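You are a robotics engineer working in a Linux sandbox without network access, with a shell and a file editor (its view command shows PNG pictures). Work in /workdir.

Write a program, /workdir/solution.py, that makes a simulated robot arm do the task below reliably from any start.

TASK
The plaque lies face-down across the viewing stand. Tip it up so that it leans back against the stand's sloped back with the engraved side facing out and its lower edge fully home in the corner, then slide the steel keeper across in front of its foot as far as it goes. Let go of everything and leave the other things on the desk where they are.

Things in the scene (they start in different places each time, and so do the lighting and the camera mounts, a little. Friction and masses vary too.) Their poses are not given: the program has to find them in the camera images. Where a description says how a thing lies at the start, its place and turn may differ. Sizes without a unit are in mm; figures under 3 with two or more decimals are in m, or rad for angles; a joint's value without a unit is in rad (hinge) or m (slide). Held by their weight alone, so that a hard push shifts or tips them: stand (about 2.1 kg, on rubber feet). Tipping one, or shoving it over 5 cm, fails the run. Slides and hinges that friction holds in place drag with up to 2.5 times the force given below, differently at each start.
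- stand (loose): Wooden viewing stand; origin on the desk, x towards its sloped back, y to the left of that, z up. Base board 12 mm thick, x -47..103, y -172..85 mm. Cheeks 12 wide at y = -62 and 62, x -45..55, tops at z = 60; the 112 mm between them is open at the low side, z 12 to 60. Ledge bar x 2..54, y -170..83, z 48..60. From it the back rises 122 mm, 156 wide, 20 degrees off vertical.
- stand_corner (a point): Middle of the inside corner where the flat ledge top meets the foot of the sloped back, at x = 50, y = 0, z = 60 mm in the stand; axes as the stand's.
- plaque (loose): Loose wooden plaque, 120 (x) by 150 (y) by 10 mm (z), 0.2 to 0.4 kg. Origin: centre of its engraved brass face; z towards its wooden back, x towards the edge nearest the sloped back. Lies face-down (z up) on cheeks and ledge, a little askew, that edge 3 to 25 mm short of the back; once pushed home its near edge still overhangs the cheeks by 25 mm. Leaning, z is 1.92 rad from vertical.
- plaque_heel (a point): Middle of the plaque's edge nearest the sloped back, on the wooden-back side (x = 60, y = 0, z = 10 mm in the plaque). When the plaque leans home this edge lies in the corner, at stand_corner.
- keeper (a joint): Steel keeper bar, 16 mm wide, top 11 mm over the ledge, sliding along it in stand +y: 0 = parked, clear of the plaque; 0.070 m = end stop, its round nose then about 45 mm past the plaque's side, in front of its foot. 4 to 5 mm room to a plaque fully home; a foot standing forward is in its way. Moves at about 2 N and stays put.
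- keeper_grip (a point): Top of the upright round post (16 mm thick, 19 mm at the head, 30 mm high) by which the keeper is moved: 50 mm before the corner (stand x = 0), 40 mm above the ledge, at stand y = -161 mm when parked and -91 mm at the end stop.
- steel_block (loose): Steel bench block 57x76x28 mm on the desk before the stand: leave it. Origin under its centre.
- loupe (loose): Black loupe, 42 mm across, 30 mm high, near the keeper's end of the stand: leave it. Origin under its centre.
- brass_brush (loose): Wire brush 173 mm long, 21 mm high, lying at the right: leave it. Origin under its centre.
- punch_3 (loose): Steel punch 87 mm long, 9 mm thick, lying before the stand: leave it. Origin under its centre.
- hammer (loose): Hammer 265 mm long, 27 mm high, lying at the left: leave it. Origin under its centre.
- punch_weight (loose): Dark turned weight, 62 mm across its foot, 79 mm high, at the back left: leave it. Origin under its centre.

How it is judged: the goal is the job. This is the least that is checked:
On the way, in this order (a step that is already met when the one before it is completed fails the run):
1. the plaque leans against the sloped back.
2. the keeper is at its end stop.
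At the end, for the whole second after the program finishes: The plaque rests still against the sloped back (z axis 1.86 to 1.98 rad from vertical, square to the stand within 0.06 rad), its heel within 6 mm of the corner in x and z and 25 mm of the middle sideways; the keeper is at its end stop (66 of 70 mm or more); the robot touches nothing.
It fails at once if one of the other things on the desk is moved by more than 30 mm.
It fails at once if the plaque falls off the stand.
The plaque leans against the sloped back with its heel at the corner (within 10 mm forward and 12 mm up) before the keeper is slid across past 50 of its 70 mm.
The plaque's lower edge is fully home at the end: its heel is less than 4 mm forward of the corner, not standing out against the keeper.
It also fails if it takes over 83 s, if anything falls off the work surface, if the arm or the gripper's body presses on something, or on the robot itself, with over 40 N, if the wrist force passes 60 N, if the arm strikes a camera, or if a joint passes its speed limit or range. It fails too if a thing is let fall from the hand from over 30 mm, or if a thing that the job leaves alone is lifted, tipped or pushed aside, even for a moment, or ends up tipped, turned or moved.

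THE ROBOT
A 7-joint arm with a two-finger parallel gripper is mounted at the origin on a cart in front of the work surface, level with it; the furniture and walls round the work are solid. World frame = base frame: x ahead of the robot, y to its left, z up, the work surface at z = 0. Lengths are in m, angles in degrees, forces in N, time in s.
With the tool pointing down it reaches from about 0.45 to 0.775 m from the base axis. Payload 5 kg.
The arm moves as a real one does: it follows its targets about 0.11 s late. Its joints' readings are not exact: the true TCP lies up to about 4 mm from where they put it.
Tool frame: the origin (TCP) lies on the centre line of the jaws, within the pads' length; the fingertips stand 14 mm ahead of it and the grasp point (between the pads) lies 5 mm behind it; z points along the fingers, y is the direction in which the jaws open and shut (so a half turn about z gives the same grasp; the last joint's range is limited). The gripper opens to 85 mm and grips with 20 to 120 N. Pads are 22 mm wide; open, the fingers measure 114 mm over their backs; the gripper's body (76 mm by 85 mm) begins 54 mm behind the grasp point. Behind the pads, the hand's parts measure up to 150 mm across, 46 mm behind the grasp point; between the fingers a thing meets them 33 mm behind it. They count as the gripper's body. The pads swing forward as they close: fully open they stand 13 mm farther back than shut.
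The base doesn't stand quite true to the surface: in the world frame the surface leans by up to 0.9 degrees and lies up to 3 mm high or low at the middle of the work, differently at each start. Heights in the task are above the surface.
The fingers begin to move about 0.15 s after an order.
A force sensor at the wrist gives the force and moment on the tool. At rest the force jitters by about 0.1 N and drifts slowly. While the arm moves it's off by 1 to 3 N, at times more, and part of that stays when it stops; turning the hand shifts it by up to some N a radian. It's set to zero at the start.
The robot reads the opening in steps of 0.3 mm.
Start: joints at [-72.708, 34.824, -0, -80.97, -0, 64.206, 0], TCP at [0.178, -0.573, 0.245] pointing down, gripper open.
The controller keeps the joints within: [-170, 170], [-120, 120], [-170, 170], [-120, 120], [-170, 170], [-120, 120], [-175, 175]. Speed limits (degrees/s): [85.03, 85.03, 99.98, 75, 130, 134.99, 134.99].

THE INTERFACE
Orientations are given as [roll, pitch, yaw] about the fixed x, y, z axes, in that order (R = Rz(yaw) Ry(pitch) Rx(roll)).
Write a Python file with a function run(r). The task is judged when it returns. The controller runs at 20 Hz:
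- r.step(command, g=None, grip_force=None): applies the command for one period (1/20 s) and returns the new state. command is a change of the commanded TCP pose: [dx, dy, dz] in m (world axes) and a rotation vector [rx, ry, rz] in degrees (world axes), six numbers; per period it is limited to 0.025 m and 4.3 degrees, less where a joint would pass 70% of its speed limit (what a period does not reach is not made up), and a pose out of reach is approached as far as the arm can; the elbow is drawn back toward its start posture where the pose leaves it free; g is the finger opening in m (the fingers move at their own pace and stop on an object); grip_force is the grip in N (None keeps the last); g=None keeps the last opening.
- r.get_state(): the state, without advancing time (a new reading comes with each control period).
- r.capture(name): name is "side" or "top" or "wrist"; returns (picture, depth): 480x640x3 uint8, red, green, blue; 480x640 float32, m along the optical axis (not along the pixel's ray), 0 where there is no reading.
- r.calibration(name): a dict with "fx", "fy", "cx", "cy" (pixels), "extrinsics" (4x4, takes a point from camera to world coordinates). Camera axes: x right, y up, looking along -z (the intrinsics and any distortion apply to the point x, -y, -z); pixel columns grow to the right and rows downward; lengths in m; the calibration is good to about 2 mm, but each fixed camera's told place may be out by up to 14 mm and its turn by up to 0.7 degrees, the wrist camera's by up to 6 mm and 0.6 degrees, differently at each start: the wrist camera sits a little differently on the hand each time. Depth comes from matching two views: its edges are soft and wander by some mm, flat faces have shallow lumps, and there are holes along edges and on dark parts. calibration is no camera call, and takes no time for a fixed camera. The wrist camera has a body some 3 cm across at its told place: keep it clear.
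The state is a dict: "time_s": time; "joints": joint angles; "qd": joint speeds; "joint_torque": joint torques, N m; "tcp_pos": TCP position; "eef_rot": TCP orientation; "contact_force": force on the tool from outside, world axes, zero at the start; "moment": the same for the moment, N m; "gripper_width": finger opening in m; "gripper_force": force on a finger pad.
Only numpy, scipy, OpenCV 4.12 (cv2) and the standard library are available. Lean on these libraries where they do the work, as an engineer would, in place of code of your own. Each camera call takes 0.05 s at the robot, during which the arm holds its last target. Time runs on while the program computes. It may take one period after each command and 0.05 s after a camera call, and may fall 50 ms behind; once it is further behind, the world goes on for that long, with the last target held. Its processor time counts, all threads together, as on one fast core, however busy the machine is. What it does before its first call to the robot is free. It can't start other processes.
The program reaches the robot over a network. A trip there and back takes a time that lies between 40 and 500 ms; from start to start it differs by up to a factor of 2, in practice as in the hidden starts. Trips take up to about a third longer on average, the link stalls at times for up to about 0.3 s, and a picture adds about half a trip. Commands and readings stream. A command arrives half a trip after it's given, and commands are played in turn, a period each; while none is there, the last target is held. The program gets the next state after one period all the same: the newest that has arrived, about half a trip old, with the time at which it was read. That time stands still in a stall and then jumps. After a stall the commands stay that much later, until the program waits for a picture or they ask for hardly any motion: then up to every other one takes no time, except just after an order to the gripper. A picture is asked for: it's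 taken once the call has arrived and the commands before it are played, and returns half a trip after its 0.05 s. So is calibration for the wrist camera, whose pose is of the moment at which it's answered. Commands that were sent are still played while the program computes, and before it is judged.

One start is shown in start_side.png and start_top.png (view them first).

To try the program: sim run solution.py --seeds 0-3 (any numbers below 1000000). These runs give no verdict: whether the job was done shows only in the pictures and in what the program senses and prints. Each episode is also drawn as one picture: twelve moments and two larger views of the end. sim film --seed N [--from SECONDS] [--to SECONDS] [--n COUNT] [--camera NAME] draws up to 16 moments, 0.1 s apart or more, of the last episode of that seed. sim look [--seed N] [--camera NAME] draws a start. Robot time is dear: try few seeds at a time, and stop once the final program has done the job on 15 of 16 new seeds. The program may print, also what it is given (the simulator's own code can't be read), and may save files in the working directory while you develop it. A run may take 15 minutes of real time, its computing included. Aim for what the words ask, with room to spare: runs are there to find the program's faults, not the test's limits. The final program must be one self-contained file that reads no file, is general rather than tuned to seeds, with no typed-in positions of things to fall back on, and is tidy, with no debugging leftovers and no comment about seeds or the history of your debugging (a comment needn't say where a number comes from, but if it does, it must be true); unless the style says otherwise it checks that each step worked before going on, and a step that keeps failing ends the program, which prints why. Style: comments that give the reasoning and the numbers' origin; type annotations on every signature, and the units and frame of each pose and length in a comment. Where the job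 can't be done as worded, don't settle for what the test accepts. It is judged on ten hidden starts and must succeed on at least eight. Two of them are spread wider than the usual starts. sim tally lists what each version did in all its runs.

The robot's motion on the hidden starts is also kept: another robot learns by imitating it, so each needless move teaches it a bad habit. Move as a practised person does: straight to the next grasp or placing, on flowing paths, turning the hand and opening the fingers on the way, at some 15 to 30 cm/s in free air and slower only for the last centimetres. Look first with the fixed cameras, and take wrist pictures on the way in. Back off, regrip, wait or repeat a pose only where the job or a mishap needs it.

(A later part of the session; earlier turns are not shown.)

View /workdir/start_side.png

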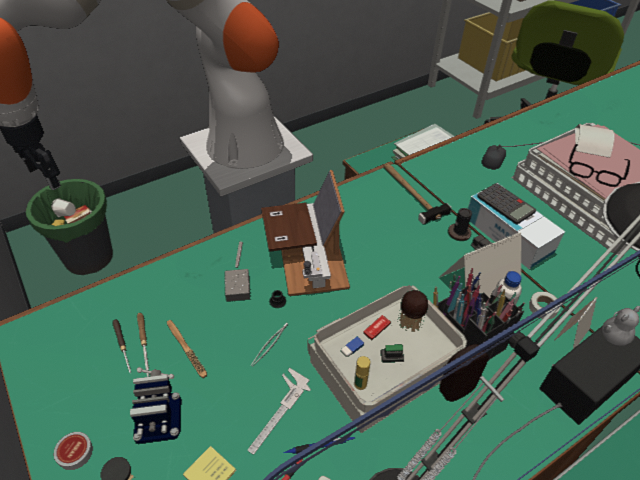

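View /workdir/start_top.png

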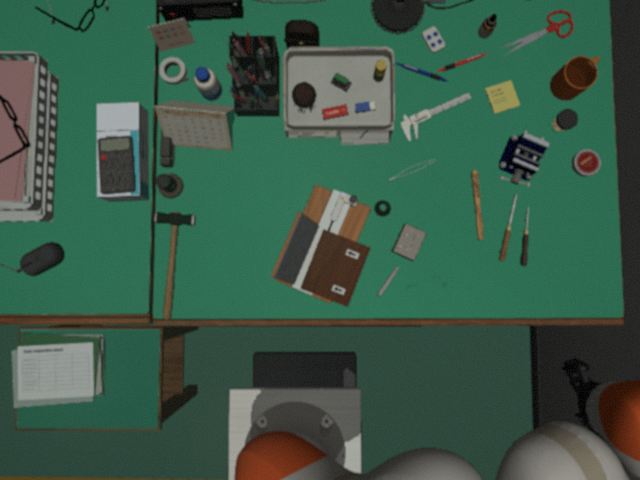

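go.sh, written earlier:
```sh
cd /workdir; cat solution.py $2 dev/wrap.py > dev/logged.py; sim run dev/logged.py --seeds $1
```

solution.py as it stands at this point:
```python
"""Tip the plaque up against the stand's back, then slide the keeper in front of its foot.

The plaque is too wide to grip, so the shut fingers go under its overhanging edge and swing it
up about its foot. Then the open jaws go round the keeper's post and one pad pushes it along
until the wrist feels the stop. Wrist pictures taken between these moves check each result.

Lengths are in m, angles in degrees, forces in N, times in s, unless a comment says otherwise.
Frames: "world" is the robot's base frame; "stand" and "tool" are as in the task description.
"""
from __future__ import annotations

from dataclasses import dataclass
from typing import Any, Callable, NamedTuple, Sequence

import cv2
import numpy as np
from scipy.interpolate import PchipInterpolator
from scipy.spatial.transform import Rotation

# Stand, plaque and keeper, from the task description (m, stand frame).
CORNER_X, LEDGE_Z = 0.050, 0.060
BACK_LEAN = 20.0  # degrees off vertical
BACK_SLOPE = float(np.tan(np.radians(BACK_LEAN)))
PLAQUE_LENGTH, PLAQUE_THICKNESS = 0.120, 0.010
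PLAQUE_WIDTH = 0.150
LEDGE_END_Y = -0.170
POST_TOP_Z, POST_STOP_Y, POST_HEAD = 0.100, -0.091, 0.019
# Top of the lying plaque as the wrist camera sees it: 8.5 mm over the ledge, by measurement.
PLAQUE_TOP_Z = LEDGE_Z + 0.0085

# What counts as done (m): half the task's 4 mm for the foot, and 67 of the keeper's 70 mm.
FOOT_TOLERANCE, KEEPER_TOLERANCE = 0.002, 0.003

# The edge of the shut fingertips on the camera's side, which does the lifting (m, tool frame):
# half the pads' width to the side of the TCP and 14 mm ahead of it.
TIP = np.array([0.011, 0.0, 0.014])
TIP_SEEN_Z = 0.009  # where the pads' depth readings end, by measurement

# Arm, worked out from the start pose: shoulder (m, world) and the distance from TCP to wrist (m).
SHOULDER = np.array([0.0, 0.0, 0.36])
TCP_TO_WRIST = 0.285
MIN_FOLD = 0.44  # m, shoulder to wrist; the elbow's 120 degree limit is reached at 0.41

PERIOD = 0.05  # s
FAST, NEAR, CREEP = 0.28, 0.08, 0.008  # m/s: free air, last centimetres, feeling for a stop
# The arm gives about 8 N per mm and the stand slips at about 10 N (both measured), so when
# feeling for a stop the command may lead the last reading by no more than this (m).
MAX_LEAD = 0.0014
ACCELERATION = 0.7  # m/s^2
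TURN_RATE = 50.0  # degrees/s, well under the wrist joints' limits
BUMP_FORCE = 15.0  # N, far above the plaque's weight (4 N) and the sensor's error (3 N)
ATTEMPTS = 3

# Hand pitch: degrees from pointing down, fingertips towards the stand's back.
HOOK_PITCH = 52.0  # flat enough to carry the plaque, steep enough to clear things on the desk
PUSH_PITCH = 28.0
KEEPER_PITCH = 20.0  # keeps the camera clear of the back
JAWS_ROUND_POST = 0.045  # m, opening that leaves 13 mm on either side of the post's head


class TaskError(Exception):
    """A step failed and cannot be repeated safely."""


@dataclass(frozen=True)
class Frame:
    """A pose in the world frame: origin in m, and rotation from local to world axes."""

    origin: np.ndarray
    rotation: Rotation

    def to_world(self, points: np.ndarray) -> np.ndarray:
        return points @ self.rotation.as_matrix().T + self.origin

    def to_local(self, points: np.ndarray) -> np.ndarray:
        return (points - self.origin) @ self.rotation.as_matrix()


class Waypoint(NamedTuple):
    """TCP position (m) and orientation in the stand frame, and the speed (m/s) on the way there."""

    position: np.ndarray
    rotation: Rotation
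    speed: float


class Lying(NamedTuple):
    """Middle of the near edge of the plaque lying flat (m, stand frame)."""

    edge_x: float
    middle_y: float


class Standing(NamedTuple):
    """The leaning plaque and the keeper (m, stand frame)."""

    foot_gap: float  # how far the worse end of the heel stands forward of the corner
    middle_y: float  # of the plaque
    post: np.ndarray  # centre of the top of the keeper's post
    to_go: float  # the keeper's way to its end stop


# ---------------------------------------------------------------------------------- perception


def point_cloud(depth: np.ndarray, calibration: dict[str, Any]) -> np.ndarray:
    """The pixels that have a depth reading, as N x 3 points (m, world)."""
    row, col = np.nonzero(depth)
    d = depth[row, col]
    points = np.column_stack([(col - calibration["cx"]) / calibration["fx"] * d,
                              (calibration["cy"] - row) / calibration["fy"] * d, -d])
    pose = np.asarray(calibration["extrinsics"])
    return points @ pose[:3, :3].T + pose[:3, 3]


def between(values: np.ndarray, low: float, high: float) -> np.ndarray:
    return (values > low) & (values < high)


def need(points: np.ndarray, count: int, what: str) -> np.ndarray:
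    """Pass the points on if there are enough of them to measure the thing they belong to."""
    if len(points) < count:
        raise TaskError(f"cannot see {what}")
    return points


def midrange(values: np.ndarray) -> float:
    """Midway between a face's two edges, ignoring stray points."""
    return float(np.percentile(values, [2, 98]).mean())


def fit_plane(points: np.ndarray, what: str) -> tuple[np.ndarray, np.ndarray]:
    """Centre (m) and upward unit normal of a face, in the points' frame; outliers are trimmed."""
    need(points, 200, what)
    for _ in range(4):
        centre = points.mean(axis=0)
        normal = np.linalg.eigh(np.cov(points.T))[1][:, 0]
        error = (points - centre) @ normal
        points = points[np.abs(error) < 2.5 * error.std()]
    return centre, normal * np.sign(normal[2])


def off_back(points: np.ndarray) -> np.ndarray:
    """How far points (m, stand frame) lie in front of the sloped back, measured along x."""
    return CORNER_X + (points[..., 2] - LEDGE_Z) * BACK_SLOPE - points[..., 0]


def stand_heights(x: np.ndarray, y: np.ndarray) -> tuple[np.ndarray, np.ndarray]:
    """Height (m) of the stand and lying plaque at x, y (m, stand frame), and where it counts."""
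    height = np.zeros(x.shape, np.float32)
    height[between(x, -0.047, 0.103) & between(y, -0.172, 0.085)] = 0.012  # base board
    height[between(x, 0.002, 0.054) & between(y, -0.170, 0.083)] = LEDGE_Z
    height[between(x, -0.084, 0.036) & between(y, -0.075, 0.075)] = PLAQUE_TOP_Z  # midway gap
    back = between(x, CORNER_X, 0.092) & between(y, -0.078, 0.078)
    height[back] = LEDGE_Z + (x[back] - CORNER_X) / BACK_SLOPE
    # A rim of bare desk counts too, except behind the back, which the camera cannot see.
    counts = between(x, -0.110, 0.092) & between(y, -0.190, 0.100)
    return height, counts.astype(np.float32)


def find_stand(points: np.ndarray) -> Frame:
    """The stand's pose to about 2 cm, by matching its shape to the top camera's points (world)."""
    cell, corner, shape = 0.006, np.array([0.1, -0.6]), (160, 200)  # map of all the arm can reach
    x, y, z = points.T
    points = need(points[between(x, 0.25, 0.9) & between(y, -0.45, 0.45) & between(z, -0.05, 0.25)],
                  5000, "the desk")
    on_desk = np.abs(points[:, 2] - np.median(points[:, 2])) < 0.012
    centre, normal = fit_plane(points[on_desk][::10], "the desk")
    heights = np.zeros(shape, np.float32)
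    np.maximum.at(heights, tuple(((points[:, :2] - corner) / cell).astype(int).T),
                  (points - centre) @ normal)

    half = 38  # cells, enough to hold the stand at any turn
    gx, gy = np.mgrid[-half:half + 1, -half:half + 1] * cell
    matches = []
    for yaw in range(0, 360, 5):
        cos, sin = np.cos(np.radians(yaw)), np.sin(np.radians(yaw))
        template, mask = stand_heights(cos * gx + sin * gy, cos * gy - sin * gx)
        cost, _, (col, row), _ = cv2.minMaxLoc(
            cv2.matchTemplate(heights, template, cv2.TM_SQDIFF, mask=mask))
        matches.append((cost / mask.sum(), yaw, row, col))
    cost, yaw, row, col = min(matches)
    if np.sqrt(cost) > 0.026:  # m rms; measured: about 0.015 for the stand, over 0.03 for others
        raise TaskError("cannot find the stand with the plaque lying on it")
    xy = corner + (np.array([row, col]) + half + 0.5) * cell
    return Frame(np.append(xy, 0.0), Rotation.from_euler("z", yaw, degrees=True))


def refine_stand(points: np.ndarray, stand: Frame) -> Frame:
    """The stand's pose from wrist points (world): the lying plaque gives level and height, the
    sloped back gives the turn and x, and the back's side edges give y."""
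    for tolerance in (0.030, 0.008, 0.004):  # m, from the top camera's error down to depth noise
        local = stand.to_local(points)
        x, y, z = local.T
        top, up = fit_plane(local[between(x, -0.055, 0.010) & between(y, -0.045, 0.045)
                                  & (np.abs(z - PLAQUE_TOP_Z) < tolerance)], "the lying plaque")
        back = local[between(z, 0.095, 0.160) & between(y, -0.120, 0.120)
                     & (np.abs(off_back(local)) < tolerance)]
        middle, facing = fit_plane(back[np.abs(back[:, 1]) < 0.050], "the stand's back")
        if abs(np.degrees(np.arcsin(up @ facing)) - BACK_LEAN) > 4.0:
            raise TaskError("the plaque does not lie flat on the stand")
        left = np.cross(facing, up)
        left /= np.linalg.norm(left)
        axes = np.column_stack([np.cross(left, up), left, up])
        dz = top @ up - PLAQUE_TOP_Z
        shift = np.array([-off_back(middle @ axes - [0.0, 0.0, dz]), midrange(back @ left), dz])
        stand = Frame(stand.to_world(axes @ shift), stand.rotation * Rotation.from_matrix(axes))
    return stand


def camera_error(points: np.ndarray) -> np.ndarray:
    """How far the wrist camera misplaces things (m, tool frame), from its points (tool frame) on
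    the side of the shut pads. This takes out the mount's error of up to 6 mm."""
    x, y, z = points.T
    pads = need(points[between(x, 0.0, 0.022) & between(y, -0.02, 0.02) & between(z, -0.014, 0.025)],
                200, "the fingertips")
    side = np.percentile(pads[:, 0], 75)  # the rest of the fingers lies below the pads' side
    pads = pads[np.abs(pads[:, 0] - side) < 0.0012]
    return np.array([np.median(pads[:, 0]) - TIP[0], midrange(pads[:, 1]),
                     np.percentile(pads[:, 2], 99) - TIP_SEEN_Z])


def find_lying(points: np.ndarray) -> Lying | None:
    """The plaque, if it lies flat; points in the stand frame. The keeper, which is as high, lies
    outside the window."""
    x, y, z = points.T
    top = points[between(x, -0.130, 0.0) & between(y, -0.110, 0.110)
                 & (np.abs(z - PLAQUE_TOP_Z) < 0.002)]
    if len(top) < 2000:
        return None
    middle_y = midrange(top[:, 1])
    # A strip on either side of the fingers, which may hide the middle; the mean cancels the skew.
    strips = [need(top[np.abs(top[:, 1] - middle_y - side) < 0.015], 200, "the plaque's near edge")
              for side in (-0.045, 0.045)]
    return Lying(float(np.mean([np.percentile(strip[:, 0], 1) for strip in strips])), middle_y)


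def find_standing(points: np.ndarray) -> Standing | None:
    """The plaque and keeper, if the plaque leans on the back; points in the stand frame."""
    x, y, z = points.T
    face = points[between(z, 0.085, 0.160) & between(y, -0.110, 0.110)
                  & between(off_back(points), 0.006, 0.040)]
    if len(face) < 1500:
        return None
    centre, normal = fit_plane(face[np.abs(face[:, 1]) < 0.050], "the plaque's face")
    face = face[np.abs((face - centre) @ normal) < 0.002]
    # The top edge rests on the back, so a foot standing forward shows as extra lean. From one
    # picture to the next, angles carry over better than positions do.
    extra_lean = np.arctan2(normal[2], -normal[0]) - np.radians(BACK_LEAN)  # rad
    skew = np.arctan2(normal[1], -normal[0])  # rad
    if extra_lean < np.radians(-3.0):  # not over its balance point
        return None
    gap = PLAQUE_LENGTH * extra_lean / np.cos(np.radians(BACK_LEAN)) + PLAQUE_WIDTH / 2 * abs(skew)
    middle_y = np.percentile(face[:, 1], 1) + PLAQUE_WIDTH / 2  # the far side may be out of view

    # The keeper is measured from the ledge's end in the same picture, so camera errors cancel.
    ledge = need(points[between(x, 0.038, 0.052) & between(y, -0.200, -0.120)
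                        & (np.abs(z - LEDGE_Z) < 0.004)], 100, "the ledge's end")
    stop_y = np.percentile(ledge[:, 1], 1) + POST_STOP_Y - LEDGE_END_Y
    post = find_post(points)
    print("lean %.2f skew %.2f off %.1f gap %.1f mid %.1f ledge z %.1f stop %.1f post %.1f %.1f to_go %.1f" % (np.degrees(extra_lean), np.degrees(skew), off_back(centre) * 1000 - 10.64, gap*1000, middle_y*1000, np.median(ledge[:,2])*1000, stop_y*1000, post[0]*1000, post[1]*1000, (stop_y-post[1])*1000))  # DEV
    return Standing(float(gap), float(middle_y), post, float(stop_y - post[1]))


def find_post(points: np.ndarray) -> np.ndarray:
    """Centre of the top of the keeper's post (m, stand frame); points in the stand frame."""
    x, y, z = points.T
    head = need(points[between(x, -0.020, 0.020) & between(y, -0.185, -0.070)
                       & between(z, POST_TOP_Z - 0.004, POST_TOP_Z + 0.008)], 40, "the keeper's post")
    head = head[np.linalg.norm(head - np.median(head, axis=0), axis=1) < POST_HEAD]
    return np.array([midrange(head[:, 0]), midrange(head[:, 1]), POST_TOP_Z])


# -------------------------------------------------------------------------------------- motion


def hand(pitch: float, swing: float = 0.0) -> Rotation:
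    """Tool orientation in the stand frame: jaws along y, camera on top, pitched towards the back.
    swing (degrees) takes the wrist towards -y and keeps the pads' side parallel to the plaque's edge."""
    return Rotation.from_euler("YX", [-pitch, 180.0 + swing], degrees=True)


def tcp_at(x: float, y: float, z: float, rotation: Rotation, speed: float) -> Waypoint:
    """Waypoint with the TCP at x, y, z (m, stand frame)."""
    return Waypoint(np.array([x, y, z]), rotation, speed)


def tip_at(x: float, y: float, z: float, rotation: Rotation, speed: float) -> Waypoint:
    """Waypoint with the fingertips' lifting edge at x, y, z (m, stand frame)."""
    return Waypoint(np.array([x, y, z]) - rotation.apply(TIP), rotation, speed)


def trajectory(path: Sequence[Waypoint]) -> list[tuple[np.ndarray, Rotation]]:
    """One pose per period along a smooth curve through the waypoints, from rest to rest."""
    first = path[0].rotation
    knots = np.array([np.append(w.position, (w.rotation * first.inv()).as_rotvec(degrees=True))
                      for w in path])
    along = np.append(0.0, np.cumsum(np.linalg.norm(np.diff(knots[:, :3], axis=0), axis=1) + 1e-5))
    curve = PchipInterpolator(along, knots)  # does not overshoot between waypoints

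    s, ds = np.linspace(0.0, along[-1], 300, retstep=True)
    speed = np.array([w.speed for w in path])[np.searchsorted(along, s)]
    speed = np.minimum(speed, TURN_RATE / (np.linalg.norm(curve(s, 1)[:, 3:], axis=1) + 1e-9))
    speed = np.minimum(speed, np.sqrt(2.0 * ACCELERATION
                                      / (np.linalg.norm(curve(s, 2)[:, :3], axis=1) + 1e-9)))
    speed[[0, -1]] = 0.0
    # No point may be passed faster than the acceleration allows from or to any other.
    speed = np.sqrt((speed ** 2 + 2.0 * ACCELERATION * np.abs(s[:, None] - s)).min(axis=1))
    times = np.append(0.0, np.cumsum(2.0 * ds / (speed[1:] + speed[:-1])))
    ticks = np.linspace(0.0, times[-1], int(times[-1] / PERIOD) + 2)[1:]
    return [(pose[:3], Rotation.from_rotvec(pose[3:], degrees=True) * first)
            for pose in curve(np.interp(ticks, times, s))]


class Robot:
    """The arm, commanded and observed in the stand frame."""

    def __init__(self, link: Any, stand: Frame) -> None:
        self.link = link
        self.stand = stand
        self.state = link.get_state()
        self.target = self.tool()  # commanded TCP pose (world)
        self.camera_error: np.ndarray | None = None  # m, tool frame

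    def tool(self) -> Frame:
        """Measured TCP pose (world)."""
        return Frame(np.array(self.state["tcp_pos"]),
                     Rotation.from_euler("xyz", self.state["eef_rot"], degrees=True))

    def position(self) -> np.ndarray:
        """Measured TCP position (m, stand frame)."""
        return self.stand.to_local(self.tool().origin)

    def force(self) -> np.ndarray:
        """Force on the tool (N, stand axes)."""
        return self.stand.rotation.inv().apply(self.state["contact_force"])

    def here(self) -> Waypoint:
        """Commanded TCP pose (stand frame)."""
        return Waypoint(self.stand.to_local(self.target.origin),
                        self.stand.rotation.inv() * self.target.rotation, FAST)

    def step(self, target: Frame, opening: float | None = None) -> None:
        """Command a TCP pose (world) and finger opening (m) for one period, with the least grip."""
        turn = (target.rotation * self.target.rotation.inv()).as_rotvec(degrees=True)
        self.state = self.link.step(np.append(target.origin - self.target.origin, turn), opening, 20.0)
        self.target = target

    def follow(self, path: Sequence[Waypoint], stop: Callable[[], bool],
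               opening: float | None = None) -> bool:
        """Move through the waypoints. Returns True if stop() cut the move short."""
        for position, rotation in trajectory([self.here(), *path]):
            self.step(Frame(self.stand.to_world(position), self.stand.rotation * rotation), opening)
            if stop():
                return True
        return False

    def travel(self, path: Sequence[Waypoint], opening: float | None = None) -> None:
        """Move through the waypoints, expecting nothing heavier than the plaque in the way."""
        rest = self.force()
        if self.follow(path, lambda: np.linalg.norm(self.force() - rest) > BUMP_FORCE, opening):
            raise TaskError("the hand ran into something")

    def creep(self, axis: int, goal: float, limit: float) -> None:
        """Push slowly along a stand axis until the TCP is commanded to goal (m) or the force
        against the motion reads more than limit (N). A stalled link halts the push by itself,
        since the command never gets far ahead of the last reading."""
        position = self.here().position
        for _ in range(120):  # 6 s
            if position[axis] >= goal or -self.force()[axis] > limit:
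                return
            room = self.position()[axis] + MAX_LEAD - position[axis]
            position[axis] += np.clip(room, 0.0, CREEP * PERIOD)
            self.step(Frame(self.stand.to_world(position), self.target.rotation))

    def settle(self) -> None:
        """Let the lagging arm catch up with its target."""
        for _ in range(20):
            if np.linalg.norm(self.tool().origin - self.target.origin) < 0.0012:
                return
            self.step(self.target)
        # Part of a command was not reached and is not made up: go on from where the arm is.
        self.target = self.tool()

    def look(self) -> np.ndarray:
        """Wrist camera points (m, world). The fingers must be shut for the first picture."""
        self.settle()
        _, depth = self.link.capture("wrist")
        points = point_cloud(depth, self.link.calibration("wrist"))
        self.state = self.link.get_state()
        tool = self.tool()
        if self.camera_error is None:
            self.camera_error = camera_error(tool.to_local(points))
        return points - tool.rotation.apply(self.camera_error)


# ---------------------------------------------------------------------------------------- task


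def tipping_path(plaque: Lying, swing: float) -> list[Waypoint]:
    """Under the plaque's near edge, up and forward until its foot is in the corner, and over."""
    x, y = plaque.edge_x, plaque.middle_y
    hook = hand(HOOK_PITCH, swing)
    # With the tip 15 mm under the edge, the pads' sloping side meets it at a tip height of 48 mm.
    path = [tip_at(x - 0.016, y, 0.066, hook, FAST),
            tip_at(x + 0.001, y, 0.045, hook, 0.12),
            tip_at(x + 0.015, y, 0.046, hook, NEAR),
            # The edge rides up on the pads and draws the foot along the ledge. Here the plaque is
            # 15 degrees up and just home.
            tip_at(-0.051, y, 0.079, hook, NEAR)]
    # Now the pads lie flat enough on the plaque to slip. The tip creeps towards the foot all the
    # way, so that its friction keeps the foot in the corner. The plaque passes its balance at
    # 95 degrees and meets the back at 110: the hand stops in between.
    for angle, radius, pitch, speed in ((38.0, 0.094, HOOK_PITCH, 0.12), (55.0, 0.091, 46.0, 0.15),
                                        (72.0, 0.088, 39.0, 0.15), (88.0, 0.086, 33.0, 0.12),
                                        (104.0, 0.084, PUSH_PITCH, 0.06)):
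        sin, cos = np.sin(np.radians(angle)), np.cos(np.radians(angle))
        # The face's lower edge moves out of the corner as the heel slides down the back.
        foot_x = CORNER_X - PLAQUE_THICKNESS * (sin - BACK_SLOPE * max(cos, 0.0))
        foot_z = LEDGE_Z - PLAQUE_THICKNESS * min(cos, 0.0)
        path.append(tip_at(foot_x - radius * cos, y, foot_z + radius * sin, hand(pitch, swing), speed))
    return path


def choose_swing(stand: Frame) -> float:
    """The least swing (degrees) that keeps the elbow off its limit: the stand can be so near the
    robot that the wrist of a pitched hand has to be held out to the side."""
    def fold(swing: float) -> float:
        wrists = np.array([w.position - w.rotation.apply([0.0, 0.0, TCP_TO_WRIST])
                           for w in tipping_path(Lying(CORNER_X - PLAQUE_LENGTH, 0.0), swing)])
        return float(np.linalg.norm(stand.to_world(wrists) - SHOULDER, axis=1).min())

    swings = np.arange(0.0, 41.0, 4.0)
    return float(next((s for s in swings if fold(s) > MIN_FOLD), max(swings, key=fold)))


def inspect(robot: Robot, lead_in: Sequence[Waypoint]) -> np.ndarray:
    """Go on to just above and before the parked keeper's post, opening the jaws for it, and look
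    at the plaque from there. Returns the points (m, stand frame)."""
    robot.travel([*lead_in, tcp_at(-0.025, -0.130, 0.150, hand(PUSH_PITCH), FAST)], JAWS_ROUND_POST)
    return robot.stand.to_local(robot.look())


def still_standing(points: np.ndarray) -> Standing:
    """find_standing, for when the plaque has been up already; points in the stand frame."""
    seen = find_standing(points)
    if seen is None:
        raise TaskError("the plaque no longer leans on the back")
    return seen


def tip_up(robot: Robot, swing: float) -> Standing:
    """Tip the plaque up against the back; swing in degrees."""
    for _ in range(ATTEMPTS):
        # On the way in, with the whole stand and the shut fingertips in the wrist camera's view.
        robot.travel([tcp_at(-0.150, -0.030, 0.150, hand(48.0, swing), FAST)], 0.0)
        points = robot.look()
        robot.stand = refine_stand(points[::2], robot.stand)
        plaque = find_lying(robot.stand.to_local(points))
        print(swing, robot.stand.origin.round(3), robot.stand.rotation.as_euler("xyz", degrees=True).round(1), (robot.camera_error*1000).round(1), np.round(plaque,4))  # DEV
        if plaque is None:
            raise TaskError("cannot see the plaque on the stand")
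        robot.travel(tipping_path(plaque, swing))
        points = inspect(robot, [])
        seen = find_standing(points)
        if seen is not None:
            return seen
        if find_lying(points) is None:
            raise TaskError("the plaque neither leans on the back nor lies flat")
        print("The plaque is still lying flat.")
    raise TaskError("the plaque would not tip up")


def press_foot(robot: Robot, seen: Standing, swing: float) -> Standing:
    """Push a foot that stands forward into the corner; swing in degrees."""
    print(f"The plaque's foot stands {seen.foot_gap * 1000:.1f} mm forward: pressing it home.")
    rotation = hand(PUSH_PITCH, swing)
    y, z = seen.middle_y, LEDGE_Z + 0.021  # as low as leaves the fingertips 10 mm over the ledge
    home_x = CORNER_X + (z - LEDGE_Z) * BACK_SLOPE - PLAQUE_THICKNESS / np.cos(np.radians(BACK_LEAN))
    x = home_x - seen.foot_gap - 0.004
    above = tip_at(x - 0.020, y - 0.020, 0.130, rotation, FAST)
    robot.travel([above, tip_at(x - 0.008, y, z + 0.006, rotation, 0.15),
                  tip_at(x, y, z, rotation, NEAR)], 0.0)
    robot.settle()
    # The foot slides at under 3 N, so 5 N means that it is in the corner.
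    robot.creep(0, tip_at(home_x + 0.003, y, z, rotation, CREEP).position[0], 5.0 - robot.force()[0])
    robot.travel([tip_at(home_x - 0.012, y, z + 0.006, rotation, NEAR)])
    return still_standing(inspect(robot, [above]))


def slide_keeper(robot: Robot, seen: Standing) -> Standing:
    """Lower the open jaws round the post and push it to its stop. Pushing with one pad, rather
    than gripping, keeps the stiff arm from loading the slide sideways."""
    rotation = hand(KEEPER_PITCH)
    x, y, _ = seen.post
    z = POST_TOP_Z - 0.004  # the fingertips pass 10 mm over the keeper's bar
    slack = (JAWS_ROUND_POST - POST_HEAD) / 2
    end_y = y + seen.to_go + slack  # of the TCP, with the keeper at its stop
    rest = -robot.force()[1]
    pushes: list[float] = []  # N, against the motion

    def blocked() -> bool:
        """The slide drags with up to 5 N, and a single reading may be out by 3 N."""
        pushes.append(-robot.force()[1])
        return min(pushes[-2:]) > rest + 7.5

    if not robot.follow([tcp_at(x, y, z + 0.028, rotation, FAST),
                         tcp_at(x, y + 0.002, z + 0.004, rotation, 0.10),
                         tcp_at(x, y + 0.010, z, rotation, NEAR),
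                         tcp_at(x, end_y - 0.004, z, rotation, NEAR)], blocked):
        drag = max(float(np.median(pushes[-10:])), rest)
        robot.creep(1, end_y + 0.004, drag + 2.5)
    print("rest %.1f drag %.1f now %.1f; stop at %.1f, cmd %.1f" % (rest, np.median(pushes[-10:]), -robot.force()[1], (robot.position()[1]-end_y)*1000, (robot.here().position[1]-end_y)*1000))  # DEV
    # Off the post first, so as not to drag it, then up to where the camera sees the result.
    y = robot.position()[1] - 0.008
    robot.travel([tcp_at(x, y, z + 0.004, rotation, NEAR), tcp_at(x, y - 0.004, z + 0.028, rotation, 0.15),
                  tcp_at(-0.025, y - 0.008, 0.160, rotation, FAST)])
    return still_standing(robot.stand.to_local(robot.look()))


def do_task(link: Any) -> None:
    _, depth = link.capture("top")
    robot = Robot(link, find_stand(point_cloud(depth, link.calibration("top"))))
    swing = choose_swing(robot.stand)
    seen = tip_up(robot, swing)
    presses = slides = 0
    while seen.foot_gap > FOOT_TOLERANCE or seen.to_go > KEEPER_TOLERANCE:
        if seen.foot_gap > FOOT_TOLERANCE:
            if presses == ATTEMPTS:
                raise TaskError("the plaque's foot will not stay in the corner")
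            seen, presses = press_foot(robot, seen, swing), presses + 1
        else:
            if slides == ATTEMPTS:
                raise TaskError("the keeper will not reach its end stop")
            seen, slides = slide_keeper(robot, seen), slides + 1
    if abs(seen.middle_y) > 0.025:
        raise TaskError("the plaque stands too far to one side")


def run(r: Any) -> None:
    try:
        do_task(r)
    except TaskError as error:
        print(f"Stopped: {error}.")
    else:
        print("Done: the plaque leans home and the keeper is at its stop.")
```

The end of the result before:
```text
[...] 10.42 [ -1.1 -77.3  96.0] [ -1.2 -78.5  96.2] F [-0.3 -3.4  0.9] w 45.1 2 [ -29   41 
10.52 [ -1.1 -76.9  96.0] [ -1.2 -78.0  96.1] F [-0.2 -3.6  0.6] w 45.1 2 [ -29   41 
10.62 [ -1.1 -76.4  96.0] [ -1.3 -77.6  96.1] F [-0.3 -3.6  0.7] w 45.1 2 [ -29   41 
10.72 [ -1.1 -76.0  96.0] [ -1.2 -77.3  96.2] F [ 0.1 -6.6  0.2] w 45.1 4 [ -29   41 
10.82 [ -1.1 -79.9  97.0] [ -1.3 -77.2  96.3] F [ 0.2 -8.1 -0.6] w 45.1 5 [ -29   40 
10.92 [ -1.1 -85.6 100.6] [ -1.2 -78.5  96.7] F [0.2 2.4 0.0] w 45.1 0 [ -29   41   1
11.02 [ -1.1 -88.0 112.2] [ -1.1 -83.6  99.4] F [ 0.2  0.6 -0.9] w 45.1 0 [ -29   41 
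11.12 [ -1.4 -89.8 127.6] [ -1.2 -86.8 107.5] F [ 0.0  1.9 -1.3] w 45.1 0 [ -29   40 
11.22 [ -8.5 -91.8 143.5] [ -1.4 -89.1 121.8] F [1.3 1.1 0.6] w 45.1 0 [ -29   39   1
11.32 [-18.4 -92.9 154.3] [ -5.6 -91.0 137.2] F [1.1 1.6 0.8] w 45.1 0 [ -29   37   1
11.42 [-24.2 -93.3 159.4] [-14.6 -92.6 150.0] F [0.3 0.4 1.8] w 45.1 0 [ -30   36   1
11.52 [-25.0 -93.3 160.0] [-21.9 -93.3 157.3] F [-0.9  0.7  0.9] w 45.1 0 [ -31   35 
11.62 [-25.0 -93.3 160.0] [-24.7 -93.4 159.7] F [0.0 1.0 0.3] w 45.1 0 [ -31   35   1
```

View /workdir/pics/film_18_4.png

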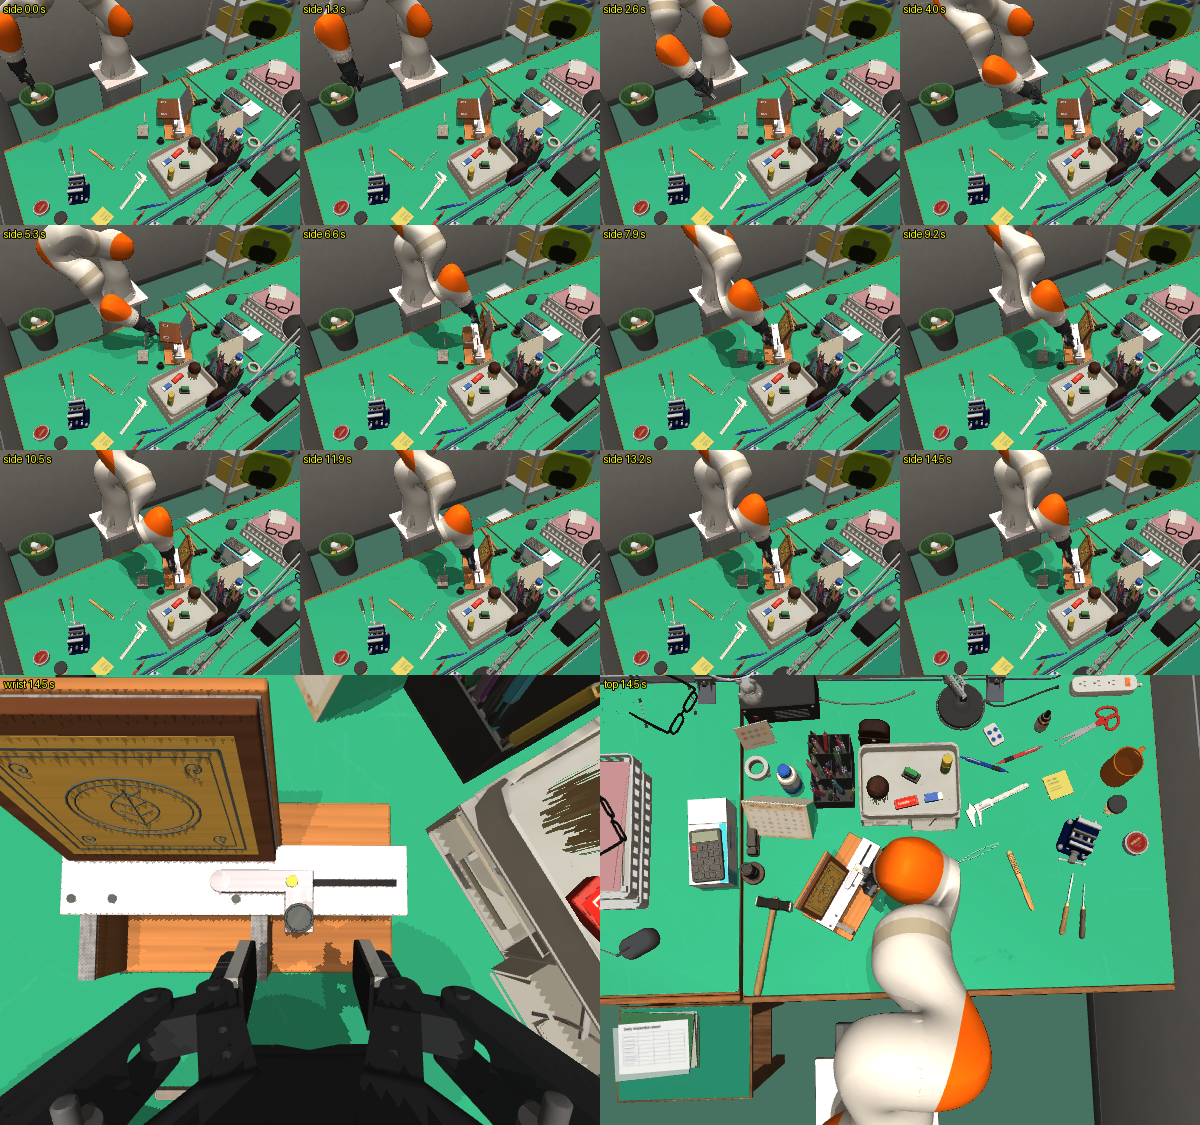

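```bash
cd /workdir; python3 - <<'E'
s=open('solution.py').read()
def rep(a,b):
    global s
    assert s.count(a)==1,a
    s=s.replace(a,b)
def span(a,b,new):
    global s
    i=s.index(a); j=s.index(b,i) if b else len(s)
    s=s[:i]+new+s[j:]
rep('''def trajectory(''','''def wrist_of(position: np.ndarray, rotation: Rotation) -> np.ndarray:
    """Where the arm's wrist is (m) for one or many TCP poses, in the poses' frame."""
    return position - rotation.apply([0.0, 0.0, TCP_TO_WRIST])


def trajectory(''')
rep('''    speed = np.minimum(speed, np.sqrt(2.0 * ACC''','''    # The wrist of a turning hand can outrun the TCP, and its speed is what the big joints deliver.
    wrist = wrist_of(curve(s)[:, :3], Rotation.from_rotvec(curve(s)[:, 3:], degrees=True) * first)
    speed = np.minimum(speed, FAST / (np.linalg.norm(np.gradient(wrist, ds, axis=0), axis=1) + 1e-9))
    # Slow down in bends.
    speed = np.minimum(speed, np.sqrt(2.0 * ACC''')
span("    def settle(","    def look(",'''    def settle(self) -> None:
        """Let the lagging arm catch up with its target, for up to a second."""
        for _ in range(20):
            if np.linalg.norm(self.tool().origin - self.target.origin) < 0.0012:
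                return
            self.step(self.target)
        # Part of a command was not reached and is not made up: go on from where the arm is.
        self.target = self.tool()

''')
span("def choose_swing","def inspect",'''def fold(stand: Frame, waypoint: Waypoint) -> float:
    """Distance (m) from shoulder to wrist at a waypoint: the less it is, the more the elbow bends."""
    wrist = stand.to_world(wrist_of(waypoint.position, waypoint.rotation))
    return float(np.linalg.norm(wrist - SHOULDER))


def viewpoint(swing: float) -> Waypoint:
    """On the way in, with the stand and the fingertips in the wrist camera's view; swing in degrees."""
    return tcp_at(-0.150, -0.030, 0.150, hand(48.0, swing), FAST)


def choose_swing(stand: Frame) -> float:
    """The least swing (degrees) that keeps the elbow off its limit: the stand can be so near the
    robot that the wrist of a pitched hand has to be held out to the side."""
    def tightest(swing: float) -> float:
        path = [viewpoint(swing), *tipping_path(Lying(CORNER_X - PLAQUE_LENGTH, 0.0), swing)]
        return min(fold(stand, waypoint) for waypoint in path)

    swings = np.arange(0.0, 41.0, 4.0)
    return float(next((s for s in swings if tightest(s) > MIN_FOLD), max(swings, key=tightest)))


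def approach(stand: Frame, start: Waypoint, goal: Waypoint) -> list[Waypoint]:
    """From start to goal, bowed away from the robot if a straight line would fold the elbow too far."""
    turn = (goal.rotation * start.rotation.inv()).as_rotvec()  # rad
    share = 0.6  # of the way; about where the wrist passes nearest the shoulder
    middle = Waypoint(start.position + share * (goal.position - start.position),
                      Rotation.from_rotvec(share * turn) * start.rotation, FAST)
    outward = stand.to_world(wrist_of(middle.position, middle.rotation)) * [1.0, 1.0, 0.0]
    outward = stand.rotation.inv().apply(outward / np.linalg.norm(outward))
    bow = max(0.0, MIN_FOLD + 0.010 - fold(stand, middle))
    return [middle._replace(position=middle.position + bow * outward), goal]


''')
rep('''        # On the way in, with the whole stand and the shut fingertips in the wrist camera's view.
        robot.travel([tcp_at(-0.150, -0.030, 0.150, hand(48.0, swing), FAST)], 0.0)
''','''        robot.travel(approach(robot.stand, robot.here(), viewpoint(swing)), 0.0)
''')
rep("end_y - 0.004, z","end_y - 0.003, z")
rep("x = home_x - seen.foot_gap - 0.004","x = home_x - seen.foot_gap - 0.006")
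rep("def inspect(robot: Robot, lead_in: Sequence[Waypoint])","def inspect(robot: Robot, lead_in: Sequence[Waypoint] = ())")
rep("inspect(robot, [])","inspect(robot)")
open('solution.py','w').write(s)
E
cat > dev/reach.py <<'E'
import sys; sys.path.insert(0,'.')
from solution import *
import itertools
for x,y,yaw in itertools.product((.39,.45,.6),(-.1,0,.11),(42,65,88)):
    st=Frame(np.array([x,y,0]),Rotation.from_euler('z',yaw,degrees=True)); sw=choose_swing(st)
    s0=Waypoint(st.to_local(np.array([.178,-.573,.245])),st.rotation.inv()*Rotation.from_euler('xyz',[180,0,-72.7],degrees=True),FAST)
    v=viewpoint(sw); tp=tipping_path(Lying(-.075,0.01),sw); ins=tcp_at(-0.025, -0.130, 0.150, hand(PUSH_PITCH), FAST)
    out=[]
    for path in ([s0]+approach(st,s0,v),[v]+tp,[tp[-1],ins],[ins,tcp_at(0,-.157,.1,hand(20),.1),tcp_at(0,-.078,.1,hand(20),.1),tcp_at(-.025,-.094,.16,hand(20),.1)]):
        T=trajectory(path); f=[fold(st,Waypoint(p,R,0)) for p,R in T]; out.append('%.3f..%.3f (%.1fs)'%(min(f),max(f),len(T)*.05))
    print(x,y,yaw,sw,*out)
E
python3 dev/reach.py
```

```text
0.39 -0.1 42 24.0 0.496..0.623 (2.9s) 0.449..0.497 (3.0s) 0.470..0.472 (1.0s) 0.432..0.508 (2.2s)
0.39 -0.1 65 12.0 0.539..0.623 (3.2s) 0.450..0.561 (3.0s) 0.450..0.534 (1.0s) 0.474..0.553 (2.2s)
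0.39 -0.1 88 4.0 0.568..0.630 (3.5s) 0.443..0.630 (3.0s) 0.443..0.579 (1.0s) 0.506..0.582 (2.2s)
0.39 0 42 36.0 0.463..0.623 (3.0s) 0.442..0.483 (2.9s) 0.414..0.483 (1.1s) 0.389..0.460 (2.2s)
0.39 0 65 20.0 0.505..0.623 (3.2s) 0.446..0.515 (3.0s) 0.454..0.485 (1.0s) 0.437..0.515 (2.2s)
0.39 0 88 12.0 0.547..0.623 (3.6s) 0.449..0.589 (3.0s) 0.450..0.541 (1.0s) 0.475..0.553 (2.2s)
0.39 0.11 42 40.0 0.401..0.623 (3.1s) 0.393..0.474 (2.9s) 0.373..0.474 (1.1s) 0.366..0.429 (2.2s)
0.39 0.11 65 28.0 0.463..0.623 (3.4s) 0.444..0.478 (3.0s) 0.452..0.477 (1.0s) 0.419..0.493 (2.2s)
0.39 0.11 88 12.0 0.490..0.623 (3.6s) 0.439..0.530 (3.0s) 0.442..0.519 (1.0s) 0.465..0.544 (2.2s)
0.45 -0.1 42 12.0 0.467..0.623 (2.8s) 0.431..0.473 (3.0s) 0.466..0.519 (1.0s) 0.484..0.559 (2.2s)
0.45 -0.1 65 0.0 0.512..0.623 (3.1s) 0.442..0.547 (3.0s) 0.443..0.585 (1.0s) 0.528..0.607 (2.2s)
0.45 -0.1 88 0.0 0.566..0.658 (3.5s) 0.478..0.657 (3.0s) 0.479..0.633 (1.0s) 0.561..0.638 (2.2s)
0.45 0 42 28.0 0.459..0.623 (3.0s) 0.450..0.505 (3.0s) 0.467..0.504 (1.0s) 0.445..0.516 (2.2s)
0.45 0 65 8.0 0.482..0.623 (3.2s) 0.439..0.507 (3.0s) 0.453..0.540 (1.0s) 0.495..0.572 (2.2s)
0.45 0 88 0.0 0.524..0.623 (3.5s) 0.448..0.591 (3.0s) 0.449..0.599 (1.0s) 0.534..0.612 (2.2s)
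0.45 0.11 42 40.0 0.433..0.623 (3.1s) 0.440..0.534 (2.9s) 0.431..0.533 (1.1s) 0.426..0.488 (2.2s)
0.45 0.11 65 16.0 0.446..0.623 (3.3s) 0.440..0.481 (3.0s) 0.481..0.510 (1.0s) 0.479..0.553 (2.2s)
0.45 0.11 88 0.0 0.470..0.623 (3.6s) 0.437..0.531 (3.0s) 0.440..0.578 (1.0s) 0.525..0.604 (2.2s)
0.6 -0.1 42 0.0 0.472..0.623 (2.8s) 0.480..0.550 (3.0s) 0.551..0.646 (1.0s) 0.620..0.693 (2.2s)
0.6 -0.1 65 0.0 0.545..0.648 (3.1s) 0.576..0.647 (3.0s) 0.583..0.717 (1.0s) 0.667..0.746 (2.2s)
0.6 -0.1 88 0.0 0.586..0.772 (3.5s) 0.618..0.771 (3.0s) 0.619..0.772 (1.0s) 0.704..0.781 (2.2s)
0.6 0 42 4.0 0.440..0.623 (2.8s) 0.438..0.547 (3.0s) 0.547..0.605 (1.0s) 0.590..0.658 (2.2s)
0.6 0 65 0.0 0.501..0.623 (3.2s) 0.535..0.584 (3.0s) 0.561..0.682 (1.0s) 0.641..0.718 (2.2s)
0.6 0 88 0.0 0.555..0.716 (3.6s) 0.595..0.716 (3.0s) 0.596..0.744 (1.0s) 0.682..0.761 (2.2s)
0.6 0.11 42 12.0 0.432..0.623 (3.0s) 0.425..0.572 (3.0s) 0.571..0.578 (1.0s) 0.575..0.637 (2.2s)
0.6 0.11 65 0.0 0.450..0.623 (3.2s) 0.499..0.556 (3.0s) 0.556..0.658 (1.0s) 0.629..0.703 (2.2s)
0.6 0.11 88 0.0 0.515..0.667 (3.6s) 0.587..0.667 (3.0s) 0.590..0.728 (1.0s) 0.675..0.754 (2.2s)
```

```bash
cd /workdir; cat > dev/spoil.py <<'E'

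_tp=tipping_path; _n=[0]
def tipping_path(p,sw):
    path=_tp(p,sw)
    if p.middle_y==0.0: return path
    _n[0]+=1
    if _n[0]==1: return [w._replace(position=w.position+[-.03,0,0]) for w in path[:3]]+[tip_at(-.12,0,.15,hand(40,sw),.2)]
    out=path[:3]; f=p.edge_x+.120
    for a,pi in ((15,52),(38,52),(55,46),(72,39),(88,33),(106,28)):
        r=.101+a*0.00002; sn,cs=np.sin(np.radians(a)),np.cos(np.radians(a))
        out.append(tip_at(f-r*cs+(0.008 if a>100 else 0),p.middle_y,.06+r*sn-(.012 if a==15 else 0),hand(pi,sw),.08))
    return out
E
bash dev/go.sh 1-1 dev/spoil.py; bash dev/go.sh 3-3 dev/spoil.py
```

```text
seed 1: ran (18.65 s, 0.31 s of it while the program computed)
  peaks (forces smoothed over 0.04 s; joint_speed as a share of its limit): {'wrist_N': 9.22, 'joint_speed': 0.45}
  printed:
    4.0 [ 0.445 -0.046  0.002] [ 0.6  0.7 69.8] [-3.3 -4.7 -0.1] [-0.0831 -0.0084]
    The plaque is still lying flat.
    4.0 [ 0.445 -0.046  0.003] [ 0.6  0.6 69.7] [-3.3 -4.7 -0.1] [-0.0832 -0.0083]
    lean 0.18 skew 0.03 off 2.0 gap 0.4 mid -7.7 ledge z 59.5 stop -90.9 post -2.1 -155.5 to_go 64.6
    rest -1.9 drag 0.6 now 4.4; stop at -0.8, cmd 0.5
    lean 0.15 skew -0.02 off 1.9 gap 0.4 mid -6.7 ledge z 59.9 stop -91.3 post -1.1 -91.8 to_go 0.6
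    Done: the plaque leans home and the keeper is at its stop.
    /workdir/data/r_444_-46.pkl
seed 1 drawn, picture: /workdir/pics/film_19_1.png
1 run
seed 3: ran (24.72 s, 0.49 s of it while the program computed)
  peaks (forces smoothed over 0.04 s; joint_speed as a share of its limit): {'wrist_N': 9.38, 'joint_speed': 0.62}
  printed:
    0.0 [ 0.497  0.028 -0.002] [-0.7  0.1 74.4] [-0.4 -0.5 -2.4] [-0.0932 -0.0002]
    The plaque is still lying flat.
    0.0 [ 0.497  0.028 -0.001] [-0.7 -0.2 74.3] [-0.4 -0.5 -2.4] [-0.0936 -0.0004]
    lean 2.25 skew 0.15 off 4.0 gap 5.2 mid -3.9 ledge z 59.9 stop -91.6 post -2.5 -155.8 to_go 64.1
    The plaque's foot stands 5.2 mm forward: pressing it home.
    lean 0.14 skew 0.14 off 1.7 gap 0.5 mid -3.9 ledge z 59.9 stop -91.7 post -2.2 -155.8 to_go 64.0
    rest -0.7 drag 3.0 now 6.4; stop at -0.2, cmd 1.0
    lean 0.13 skew 0.23 off 1.8 gap 0.6 mid -2.5 ledge z 60.1 stop -90.7 post -1.7 -91.4 to_go 0.7
    Done: the plaque leans home and the keeper is at its stop.
    /workdir/data/r_496_28.pkl
seed 3 drawn, picture: /workdir/pics/film_20_3.png
1 run
```

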